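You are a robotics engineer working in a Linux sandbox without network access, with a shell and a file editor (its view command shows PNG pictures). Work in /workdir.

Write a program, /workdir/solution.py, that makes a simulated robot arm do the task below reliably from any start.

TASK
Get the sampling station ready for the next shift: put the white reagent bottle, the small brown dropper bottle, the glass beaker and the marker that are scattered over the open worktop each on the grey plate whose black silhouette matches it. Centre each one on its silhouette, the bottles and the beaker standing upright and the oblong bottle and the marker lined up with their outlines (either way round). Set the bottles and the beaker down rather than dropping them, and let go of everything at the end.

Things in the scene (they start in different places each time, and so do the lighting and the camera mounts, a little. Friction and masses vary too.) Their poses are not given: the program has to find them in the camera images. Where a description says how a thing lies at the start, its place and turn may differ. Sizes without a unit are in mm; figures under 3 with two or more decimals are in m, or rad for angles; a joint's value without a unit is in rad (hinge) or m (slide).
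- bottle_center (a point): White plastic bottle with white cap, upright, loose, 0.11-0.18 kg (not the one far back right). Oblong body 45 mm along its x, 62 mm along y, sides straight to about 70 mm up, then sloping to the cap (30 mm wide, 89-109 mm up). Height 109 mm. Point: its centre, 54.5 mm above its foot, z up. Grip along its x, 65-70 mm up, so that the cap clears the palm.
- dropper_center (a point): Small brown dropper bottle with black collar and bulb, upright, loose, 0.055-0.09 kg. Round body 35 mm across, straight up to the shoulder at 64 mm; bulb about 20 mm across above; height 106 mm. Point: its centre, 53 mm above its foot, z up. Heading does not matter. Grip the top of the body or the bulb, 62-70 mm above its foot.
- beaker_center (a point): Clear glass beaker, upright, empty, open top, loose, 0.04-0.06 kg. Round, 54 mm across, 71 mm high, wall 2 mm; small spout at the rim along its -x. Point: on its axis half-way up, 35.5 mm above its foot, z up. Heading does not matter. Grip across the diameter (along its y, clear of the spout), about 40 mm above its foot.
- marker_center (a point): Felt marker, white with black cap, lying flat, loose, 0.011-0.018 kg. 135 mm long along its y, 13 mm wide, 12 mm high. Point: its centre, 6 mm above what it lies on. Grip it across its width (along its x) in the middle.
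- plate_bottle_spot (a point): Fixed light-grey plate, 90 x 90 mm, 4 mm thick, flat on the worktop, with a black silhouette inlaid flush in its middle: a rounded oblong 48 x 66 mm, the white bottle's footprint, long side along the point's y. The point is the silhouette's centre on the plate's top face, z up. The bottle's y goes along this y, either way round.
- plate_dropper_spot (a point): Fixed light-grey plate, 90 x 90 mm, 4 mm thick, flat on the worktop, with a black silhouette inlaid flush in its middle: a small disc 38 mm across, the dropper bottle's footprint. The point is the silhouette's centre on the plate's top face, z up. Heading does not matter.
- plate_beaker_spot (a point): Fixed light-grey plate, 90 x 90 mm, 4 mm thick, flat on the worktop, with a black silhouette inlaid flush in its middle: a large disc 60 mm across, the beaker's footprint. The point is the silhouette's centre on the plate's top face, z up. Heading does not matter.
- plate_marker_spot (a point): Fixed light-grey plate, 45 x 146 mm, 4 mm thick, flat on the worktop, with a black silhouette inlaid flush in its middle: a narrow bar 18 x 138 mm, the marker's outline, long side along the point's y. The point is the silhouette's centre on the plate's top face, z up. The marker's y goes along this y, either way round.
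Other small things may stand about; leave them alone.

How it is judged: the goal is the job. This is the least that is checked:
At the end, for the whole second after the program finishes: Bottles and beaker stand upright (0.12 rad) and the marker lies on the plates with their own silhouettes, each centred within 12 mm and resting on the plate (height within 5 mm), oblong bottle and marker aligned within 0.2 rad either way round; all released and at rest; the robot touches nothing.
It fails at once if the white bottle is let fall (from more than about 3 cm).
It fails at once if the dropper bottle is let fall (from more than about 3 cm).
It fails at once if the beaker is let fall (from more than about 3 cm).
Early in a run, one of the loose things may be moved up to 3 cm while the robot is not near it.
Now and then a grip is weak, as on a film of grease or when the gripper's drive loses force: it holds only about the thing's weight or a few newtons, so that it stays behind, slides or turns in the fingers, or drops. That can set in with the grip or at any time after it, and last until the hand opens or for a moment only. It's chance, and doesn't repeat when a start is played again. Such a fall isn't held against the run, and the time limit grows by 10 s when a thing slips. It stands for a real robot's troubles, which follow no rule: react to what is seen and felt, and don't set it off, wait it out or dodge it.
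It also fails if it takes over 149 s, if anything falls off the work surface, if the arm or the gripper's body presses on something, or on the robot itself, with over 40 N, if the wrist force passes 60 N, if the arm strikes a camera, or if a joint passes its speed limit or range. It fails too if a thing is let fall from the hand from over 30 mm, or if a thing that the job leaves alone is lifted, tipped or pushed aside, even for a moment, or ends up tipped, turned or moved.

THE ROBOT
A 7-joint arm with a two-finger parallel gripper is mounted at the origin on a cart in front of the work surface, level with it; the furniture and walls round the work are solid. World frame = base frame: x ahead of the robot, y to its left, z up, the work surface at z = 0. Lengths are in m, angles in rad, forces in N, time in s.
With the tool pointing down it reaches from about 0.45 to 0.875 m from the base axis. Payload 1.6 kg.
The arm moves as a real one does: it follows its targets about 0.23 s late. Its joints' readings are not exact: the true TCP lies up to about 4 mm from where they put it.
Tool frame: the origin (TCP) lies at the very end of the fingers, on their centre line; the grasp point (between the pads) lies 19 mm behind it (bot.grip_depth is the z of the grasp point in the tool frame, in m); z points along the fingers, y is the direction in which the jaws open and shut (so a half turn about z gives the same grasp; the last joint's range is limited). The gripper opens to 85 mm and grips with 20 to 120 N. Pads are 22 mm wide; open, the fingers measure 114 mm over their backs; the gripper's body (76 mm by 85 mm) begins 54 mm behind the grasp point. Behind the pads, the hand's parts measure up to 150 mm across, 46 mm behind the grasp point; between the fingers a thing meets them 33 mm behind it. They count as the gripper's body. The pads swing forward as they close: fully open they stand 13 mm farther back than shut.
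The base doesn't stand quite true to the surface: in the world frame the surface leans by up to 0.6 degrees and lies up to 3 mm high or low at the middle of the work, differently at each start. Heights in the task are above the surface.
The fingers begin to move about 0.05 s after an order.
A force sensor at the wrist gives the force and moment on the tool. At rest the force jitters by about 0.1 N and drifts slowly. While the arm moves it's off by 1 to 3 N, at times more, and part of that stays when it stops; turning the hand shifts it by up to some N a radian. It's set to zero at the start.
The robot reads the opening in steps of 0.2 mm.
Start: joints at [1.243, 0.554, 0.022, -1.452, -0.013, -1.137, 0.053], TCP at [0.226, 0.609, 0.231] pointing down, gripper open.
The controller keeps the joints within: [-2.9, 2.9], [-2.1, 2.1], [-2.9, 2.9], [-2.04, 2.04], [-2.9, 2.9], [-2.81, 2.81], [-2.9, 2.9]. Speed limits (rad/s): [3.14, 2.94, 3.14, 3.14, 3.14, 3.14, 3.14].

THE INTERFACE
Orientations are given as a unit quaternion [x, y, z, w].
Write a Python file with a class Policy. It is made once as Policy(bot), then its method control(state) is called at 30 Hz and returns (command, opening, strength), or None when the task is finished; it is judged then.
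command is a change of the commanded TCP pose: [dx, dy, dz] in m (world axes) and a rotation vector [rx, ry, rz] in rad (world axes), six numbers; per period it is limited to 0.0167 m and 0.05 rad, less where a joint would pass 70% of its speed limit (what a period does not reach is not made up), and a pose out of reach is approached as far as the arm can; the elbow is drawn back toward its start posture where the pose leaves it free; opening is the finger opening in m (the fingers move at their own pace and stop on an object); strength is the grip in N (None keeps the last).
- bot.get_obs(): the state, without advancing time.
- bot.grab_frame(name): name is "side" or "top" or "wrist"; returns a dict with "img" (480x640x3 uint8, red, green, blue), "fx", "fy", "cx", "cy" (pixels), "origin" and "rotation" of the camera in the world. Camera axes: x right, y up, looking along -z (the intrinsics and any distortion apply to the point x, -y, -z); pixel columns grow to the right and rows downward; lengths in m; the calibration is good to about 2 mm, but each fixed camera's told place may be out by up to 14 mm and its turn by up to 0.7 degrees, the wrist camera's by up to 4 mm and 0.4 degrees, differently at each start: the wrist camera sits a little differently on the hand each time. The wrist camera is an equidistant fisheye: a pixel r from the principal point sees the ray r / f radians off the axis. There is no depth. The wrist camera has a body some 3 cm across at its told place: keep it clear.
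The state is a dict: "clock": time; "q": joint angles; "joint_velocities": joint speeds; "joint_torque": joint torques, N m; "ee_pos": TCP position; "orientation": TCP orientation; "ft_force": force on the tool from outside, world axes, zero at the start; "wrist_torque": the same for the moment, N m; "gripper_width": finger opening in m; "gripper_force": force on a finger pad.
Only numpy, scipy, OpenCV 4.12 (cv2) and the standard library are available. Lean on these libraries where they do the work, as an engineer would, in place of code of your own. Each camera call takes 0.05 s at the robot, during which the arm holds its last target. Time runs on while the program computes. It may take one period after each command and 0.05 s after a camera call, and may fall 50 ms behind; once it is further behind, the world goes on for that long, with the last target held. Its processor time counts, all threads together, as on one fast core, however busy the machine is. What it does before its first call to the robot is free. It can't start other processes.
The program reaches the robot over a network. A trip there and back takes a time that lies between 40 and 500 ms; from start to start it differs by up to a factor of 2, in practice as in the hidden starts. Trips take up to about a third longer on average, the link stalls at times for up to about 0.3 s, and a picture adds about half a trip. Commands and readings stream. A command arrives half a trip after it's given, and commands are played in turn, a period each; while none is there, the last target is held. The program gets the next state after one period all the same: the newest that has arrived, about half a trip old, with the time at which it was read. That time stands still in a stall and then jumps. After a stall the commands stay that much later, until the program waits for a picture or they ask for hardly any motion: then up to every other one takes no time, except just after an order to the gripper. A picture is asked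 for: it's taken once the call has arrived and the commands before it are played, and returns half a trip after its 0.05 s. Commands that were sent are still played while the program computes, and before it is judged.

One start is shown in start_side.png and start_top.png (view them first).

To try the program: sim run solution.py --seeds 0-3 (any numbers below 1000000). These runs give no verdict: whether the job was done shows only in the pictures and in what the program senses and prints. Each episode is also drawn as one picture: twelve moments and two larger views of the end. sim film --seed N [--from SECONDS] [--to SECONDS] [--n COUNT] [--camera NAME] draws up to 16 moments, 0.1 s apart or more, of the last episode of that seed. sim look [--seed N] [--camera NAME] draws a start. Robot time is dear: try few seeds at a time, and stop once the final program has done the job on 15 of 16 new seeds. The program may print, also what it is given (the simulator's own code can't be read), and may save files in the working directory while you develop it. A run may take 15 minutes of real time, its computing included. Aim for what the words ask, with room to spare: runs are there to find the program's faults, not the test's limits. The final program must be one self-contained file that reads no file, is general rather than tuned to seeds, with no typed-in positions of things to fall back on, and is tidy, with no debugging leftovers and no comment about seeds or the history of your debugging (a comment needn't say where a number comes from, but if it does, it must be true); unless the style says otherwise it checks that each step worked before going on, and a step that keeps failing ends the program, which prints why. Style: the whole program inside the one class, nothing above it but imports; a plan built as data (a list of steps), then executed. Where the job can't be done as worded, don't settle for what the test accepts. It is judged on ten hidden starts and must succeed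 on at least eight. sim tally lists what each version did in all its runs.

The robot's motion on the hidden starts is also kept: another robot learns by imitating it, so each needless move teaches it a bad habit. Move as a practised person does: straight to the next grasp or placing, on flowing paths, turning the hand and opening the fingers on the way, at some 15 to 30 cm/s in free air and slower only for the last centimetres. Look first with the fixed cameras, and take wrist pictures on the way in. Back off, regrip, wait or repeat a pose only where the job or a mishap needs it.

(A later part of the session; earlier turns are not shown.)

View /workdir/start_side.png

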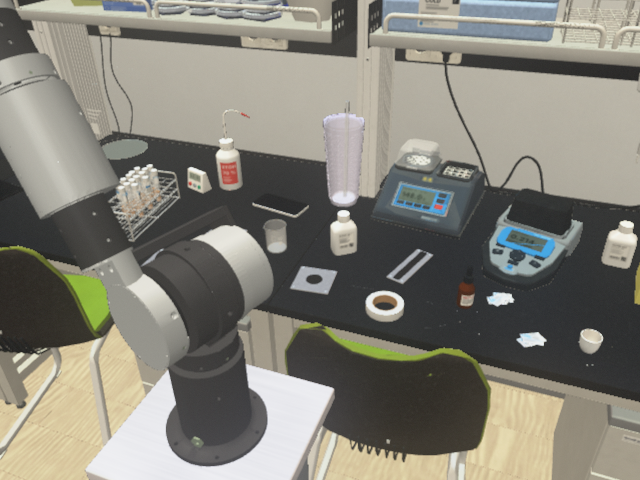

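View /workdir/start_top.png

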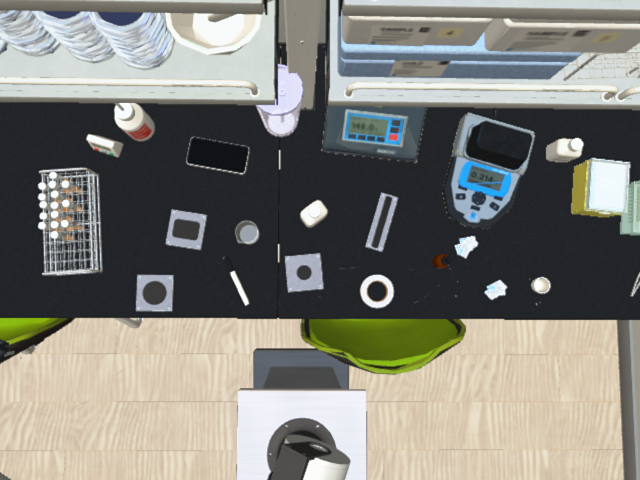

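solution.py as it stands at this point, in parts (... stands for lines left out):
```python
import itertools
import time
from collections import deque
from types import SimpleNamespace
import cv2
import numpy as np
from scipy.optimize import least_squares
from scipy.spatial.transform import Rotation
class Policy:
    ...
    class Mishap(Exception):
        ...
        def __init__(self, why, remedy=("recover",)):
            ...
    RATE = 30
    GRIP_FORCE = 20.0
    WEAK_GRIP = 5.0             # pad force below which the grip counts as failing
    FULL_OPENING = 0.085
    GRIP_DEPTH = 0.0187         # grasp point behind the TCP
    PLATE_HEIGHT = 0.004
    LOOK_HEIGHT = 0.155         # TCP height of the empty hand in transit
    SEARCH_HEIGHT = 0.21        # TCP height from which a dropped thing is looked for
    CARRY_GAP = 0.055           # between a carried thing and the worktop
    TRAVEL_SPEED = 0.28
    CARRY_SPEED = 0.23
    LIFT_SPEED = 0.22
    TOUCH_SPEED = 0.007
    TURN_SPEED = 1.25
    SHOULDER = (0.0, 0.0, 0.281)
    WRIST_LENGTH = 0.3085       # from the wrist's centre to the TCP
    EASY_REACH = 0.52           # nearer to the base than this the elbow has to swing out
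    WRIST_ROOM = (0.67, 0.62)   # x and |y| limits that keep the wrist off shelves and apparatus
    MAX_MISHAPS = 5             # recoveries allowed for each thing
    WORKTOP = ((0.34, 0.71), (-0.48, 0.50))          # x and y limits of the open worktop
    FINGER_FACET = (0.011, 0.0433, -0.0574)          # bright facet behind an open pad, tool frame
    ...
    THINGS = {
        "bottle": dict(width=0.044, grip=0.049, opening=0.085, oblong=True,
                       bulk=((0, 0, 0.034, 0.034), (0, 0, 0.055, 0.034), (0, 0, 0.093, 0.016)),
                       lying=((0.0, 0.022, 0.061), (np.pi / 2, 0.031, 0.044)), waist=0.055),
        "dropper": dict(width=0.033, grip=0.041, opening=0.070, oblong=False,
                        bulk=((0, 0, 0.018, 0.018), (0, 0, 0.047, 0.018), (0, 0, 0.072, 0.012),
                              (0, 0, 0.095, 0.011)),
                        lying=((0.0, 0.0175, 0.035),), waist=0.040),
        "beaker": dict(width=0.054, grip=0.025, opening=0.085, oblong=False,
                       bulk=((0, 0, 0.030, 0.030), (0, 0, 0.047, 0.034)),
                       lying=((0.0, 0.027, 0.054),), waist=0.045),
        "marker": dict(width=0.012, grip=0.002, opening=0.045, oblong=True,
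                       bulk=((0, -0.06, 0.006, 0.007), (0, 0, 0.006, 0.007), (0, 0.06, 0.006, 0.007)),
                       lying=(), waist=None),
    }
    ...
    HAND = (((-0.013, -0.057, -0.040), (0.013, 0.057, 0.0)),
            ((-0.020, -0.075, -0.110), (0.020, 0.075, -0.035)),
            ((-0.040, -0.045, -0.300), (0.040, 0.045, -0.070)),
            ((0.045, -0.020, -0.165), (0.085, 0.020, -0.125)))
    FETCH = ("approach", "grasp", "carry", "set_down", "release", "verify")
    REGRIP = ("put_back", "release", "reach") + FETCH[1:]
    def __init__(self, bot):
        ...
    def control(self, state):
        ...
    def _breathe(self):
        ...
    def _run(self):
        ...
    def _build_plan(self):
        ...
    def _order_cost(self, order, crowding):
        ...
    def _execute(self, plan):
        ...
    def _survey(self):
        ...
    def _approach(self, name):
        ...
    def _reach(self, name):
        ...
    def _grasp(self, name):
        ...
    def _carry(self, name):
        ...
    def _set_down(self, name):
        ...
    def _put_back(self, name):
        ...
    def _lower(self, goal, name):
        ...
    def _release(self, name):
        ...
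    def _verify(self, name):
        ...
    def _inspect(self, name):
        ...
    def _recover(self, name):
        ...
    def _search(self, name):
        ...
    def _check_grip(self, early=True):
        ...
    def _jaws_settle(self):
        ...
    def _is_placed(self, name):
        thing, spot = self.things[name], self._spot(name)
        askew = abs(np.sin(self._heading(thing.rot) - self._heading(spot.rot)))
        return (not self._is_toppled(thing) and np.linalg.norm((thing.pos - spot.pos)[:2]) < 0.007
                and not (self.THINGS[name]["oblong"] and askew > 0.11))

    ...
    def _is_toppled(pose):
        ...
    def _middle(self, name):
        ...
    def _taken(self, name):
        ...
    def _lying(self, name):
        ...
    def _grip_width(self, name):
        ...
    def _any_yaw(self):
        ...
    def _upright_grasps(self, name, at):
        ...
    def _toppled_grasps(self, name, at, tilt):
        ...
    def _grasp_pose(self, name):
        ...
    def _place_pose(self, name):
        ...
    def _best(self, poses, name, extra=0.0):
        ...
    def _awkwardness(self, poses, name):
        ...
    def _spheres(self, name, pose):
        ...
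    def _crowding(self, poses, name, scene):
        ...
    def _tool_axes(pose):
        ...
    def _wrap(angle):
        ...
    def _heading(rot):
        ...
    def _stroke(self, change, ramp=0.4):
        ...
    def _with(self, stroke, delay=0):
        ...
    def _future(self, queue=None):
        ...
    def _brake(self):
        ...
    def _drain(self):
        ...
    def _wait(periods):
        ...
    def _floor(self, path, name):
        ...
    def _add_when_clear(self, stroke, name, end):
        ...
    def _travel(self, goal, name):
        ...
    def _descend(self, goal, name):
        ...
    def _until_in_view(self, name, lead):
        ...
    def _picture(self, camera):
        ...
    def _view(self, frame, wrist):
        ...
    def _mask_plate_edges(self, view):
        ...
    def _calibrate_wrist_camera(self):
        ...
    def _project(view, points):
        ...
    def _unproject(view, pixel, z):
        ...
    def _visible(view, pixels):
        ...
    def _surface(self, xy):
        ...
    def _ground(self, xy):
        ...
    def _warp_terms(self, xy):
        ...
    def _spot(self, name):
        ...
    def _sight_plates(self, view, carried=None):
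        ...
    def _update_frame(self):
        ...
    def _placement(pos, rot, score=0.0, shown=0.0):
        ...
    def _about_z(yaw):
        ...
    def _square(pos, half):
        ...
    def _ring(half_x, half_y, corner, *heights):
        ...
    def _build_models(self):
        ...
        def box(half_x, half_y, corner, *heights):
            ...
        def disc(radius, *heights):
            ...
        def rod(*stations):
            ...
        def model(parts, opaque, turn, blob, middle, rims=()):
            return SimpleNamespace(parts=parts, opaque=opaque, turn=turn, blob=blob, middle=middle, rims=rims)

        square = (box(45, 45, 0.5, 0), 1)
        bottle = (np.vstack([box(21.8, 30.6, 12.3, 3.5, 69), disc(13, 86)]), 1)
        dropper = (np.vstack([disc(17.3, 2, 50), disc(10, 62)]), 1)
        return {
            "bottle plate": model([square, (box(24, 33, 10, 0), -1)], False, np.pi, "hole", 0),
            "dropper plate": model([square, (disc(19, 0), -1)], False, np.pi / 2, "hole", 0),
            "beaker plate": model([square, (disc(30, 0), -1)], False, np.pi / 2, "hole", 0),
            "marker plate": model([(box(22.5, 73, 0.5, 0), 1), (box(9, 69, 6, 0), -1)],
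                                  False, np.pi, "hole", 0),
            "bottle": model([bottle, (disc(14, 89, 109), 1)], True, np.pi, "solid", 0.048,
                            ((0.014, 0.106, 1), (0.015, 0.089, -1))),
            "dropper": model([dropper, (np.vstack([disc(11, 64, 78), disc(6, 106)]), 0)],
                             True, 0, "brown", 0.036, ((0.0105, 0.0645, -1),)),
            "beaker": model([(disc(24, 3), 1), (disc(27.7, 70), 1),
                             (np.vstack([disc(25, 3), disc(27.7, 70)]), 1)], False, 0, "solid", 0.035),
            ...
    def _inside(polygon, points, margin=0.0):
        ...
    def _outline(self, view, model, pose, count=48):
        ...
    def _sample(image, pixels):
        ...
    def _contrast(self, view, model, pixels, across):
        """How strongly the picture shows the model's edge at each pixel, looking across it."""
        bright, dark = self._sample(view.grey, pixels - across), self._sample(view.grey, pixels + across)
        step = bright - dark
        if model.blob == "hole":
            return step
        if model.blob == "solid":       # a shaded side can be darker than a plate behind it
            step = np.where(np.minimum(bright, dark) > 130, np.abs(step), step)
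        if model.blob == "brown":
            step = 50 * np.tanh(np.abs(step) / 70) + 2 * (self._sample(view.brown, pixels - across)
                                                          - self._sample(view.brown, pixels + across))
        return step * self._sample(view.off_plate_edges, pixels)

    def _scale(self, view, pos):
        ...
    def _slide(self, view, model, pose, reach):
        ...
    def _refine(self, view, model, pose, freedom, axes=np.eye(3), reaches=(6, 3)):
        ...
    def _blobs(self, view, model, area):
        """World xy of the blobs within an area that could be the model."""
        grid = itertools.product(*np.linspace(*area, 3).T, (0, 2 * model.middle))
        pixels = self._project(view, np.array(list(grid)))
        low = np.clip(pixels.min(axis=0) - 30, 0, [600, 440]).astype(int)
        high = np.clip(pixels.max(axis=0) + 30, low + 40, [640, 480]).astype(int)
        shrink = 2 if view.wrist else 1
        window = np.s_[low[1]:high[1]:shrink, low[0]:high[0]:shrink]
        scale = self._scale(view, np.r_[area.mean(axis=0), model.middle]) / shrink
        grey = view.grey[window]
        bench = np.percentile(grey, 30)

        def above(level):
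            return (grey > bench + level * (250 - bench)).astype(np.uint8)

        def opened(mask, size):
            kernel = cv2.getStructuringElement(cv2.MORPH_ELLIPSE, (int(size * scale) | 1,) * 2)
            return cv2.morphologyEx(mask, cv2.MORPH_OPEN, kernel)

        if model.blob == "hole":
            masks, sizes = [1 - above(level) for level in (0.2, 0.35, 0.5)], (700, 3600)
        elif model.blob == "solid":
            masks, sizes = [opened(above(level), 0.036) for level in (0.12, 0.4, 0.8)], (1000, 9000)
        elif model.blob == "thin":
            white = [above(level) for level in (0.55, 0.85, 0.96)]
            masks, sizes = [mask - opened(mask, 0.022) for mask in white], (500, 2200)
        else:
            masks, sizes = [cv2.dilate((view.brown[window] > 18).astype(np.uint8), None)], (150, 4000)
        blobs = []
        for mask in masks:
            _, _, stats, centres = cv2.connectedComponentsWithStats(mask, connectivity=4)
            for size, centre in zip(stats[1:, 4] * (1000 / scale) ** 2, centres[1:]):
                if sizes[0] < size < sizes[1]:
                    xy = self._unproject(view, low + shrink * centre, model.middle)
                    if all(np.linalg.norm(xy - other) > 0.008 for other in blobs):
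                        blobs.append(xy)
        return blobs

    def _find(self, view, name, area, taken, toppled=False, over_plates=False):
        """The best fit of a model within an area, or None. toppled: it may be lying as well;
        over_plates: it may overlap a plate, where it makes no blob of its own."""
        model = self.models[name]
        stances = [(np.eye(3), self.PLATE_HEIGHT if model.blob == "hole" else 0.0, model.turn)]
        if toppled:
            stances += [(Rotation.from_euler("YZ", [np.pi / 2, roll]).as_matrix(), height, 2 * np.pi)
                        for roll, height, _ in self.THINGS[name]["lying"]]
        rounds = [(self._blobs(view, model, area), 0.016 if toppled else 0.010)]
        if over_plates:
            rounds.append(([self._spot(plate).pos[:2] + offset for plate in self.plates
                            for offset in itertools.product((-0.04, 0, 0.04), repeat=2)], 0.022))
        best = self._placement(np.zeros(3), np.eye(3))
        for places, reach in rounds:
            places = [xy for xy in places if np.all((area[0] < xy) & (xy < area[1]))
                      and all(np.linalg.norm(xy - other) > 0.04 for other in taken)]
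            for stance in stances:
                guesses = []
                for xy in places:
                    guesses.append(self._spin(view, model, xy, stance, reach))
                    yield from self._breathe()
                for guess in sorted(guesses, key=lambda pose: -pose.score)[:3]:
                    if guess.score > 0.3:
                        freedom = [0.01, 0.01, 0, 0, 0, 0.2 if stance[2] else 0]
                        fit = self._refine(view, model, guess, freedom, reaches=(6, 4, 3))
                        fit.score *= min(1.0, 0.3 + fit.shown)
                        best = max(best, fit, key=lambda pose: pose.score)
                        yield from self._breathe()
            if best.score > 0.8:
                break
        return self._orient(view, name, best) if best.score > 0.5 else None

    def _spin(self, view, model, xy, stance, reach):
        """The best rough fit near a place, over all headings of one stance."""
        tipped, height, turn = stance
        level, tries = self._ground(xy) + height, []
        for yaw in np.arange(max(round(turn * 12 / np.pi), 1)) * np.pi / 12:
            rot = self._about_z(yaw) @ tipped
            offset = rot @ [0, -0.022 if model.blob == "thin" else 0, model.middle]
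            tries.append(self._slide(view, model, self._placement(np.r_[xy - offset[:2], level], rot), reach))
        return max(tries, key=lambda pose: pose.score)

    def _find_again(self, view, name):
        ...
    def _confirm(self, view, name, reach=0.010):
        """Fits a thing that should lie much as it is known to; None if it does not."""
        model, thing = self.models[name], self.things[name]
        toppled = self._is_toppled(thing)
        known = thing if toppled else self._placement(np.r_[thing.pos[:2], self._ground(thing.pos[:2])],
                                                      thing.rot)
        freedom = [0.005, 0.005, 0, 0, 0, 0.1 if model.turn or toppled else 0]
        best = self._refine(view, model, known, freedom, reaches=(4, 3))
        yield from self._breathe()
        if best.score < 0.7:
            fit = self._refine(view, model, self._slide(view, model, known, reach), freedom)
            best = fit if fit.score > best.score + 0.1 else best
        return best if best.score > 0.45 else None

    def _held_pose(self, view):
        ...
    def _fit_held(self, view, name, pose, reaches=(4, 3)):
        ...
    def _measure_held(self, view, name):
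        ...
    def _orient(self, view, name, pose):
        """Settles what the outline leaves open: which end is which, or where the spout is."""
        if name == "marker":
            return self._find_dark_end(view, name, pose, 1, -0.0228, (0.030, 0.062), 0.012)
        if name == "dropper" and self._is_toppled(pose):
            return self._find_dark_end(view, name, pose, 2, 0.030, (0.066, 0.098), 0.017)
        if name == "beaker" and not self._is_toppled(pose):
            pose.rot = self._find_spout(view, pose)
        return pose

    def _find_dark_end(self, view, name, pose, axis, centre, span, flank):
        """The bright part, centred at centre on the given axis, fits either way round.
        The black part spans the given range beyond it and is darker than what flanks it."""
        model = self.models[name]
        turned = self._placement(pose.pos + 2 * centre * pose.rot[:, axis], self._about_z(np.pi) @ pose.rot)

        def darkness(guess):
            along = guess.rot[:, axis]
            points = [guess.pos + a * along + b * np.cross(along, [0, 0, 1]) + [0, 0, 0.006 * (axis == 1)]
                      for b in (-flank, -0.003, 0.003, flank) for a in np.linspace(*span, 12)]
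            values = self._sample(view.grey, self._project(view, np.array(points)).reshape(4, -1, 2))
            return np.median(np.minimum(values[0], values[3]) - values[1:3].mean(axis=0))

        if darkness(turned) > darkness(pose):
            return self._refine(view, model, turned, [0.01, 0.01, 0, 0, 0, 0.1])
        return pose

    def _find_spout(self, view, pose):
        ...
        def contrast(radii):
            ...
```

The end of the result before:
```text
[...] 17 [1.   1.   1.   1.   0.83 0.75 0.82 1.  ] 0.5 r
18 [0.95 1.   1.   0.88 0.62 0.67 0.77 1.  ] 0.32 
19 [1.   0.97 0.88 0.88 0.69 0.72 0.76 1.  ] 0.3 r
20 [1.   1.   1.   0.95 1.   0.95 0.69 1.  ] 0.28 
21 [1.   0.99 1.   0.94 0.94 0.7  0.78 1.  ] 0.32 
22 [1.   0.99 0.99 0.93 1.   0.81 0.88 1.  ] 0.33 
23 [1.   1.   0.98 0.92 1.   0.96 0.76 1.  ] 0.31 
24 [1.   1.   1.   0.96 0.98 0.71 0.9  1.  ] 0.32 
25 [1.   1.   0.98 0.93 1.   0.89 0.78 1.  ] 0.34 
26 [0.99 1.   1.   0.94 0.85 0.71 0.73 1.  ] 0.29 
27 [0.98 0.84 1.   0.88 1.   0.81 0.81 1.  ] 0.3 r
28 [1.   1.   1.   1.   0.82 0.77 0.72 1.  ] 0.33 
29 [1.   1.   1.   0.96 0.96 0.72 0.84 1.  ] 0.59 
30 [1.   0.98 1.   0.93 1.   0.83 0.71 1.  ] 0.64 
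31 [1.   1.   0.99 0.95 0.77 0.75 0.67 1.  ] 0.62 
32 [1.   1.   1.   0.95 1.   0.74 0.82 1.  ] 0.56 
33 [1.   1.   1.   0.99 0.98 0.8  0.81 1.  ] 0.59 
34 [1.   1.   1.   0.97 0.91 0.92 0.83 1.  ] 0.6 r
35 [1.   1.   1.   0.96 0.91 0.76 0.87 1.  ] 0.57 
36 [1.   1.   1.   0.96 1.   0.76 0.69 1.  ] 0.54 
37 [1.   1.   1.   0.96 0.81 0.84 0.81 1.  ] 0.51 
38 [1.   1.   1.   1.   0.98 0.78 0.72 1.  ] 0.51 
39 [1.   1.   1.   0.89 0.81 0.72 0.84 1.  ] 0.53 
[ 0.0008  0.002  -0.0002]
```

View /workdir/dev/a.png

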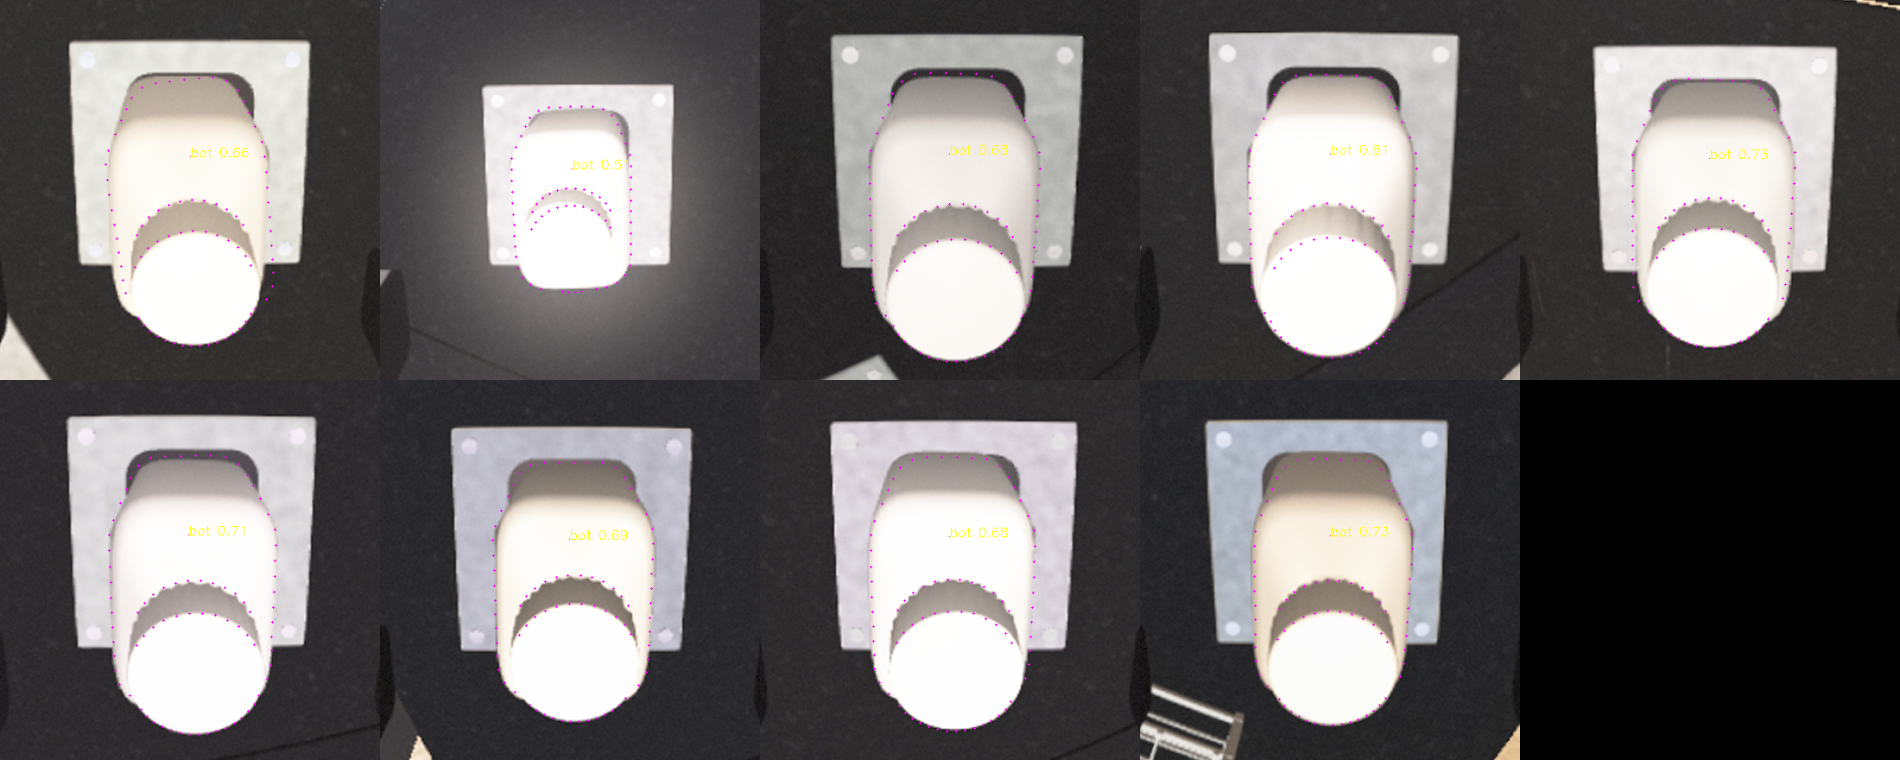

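```bash
cd /workdir; python3 - <<'E'
s=open('solution.py').read()
def rep(a,b):
    global s
    assert a in s,a
    s=s.replace(a,b)
rep('True, np.pi, "solid", 0.048','True, np.pi, "white", 0.048');rep('False, 0, "solid", 0.035','False, 0, "glass", 0.035')
rep('if model.blob == "solid":       # a','if model.blob == "white":       # a');rep('elif model.blob == "solid":','elif model.blob in ("white", "glass"):')
rep('''                        freedom = [0.01, 0.01, 0, 0, 0, 0.2 if stance[2] else 0]
                        fit = self._refine(view, model, guess, freedom, reaches=(6, 4, 3))
''','''                        fit = self._settle(view, model, guess, 0.01, 0.2, (6, 4, 3))
''')
rep('''    def _spin(self''','''    def _settle(self, view, model, pose, shift, turn, reaches=(6, 3)):
        """Fits a thing that rests at a known height. From close by that height is let float
        during the fit, because a small error in it already changes the thing's apparent size."""
        turn = turn if model.turn or self._is_toppled(pose) else 0
        fit = self._refine(view, model, pose, [shift, shift, 0.001 * view.wrist, 0, 0, turn], reaches=reaches)
        fit.pos[2] = pose.pos[2]
        return fit

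    def _spin(self''')
rep('''        toppled = self._is_toppled(thing)
        known = thing if toppled else self._placement(np.r_[thing.pos[:2], self._ground(thing.pos[:2])],
                                                      thing.rot)
        freedom = [0.005, 0.005, 0, 0, 0, 0.1 if model.turn or toppled else 0]
        best = self._refine(view, model, known, freedom, reaches=(4, 3))
''','''        level = thing.pos[2] if self._is_toppled(thing) else self._ground(thing.pos[:2])
        known = self._placement(np.r_[thing.pos[:2], level], thing.rot)
        best = self._settle(view, model, known, 0.003, 0.015, (5, 3))
''')
rep('''self._refine(view, model, self._slide(view, model, known, reach), freedom)''','''self._settle(view, model, self._slide(view, model, known, reach), 0.005, 0.1)''')
rep('''self._refine(view, model, turned, [0.01, 0.01, 0, 0, 0, 0.1])''','''self._settle(view, model, turned, 0.01, 0.1)''')
rep('''        if name == "beaker" and not self._is_toppled(pose):
            pose.rot''','''        if name == "beaker" and self._is_toppled(pose):
            turned = self._placement(pose.pos + 0.073 * pose.rot[:, 2], self._about_z(np.pi) @ pose.rot)
            return max(pose, self._settle(view, self.models[name], turned, 0.01, 0.1), key=lambda fit: fit.score)
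        if name == "beaker":
            pose.rot''')
rep("askew > 0.11","askew > 0.13")
rep("best.score > 0.45 else None","best.score > 0.42 else None")
open('solution.py','w').write(s)
E
python3 dev/t_all.py
```

View /workdir/dev/a.png

```text
('approach', 'beaker') 0.88 0.67 0.95 0.85 0.88 0.87 0.89 0.89 0.87 0.92 0.92 0.90
('approach', 'bottle') 0.75 0.93 0.96 0.69!970805 22.6 19 0.99 0.89 0.91 0.96 0.97 0.92 0.99 0.85 0.93
('approach', 'dropper') 1.00 0.93 1.00!970805 28.2 5 1.00 0.98 1.00 1.00 1.00 1.00 1.00 1.00 1.00 0.92
('approach', 'marker') 1.00 1.00 1.00 1.00 1.00 1.00 1.00 1.00 1.00
('blind', 'beaker') 0.68/3 0.63/0 0.73/1 0.74/2 0.69/0 0.74/3 0.81/4 0.86/3 0.79/1 0.70/1
('blind', 'bottle') 0.61/2 0.62/5 0.68/11 0.83/1 0.82/1 0.75/0 0.86/2 0.84/23 0.71/0 0.77/1 0.76/3
('blind', 'dropper') 1.00/7 1.00/2 0.84/1 0.83/1 0.80/2 1.00/0 1.00/0 0.92/1 0.92/1 1.00/2 0.98/2
('blind', 'marker') 0.94/1 0.85/1 0.94/1 0.94/2 0.98/3 0.94/2 0.94/2 0.94/3
('blindtime', 'beaker') 0.7 0.7 0.9 1.1 0.7 0.6 0.1 0.1 0.6 0.6
('blindtime', 'bottle') 1.7 1.0 1.9 0.2 1.4 1.4 0.3 0.2 1.6 1.3 1.2
('blindtime', 'dropper') 0.0 0.0 0.1 0.0 0.5 0.0 0.0 0.0 0.0 0.0 0.0
('blindtime', 'marker') 0.1 0.0 0.0 0.0 0.0 0.0 0.0 0.0
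('recover', 'beaker') 0.68/0
('recover', 'bottle') 0.96/0 0.92/0
('recover', 'dropper') 0.96/1 1.00/1
('verify', 'beaker') 0.69/2 0.68/0 0.71/1 0.72/2 0.68/0 0.74/3 0.80/4 0.87/3 0.80/1 0.74/1
('verify', 'bottle') 0.60/2/0.10 0.64/5/0.00 0.66/11/0.05 0.84/1/0.02 0.75/1/0.01 0.76/1/0.02 0.89/1/0.01 NONE 678422 23.9 0.73/1/0.00 0.78/1/0.01 0.76/3/0.01
('verify', 'dropper') 1.00/7 0.98/2 0.86/1 0.80/1 0.84/2 1.00/0 1.00/1 0.92/1 0.92/1 1.00/2 0.98/2
('verify', 'marker') 0.94/2 0.94/0 0.92/1 0.94/2 0.98/4 0.92/2 0.94/1 0.94/3
```

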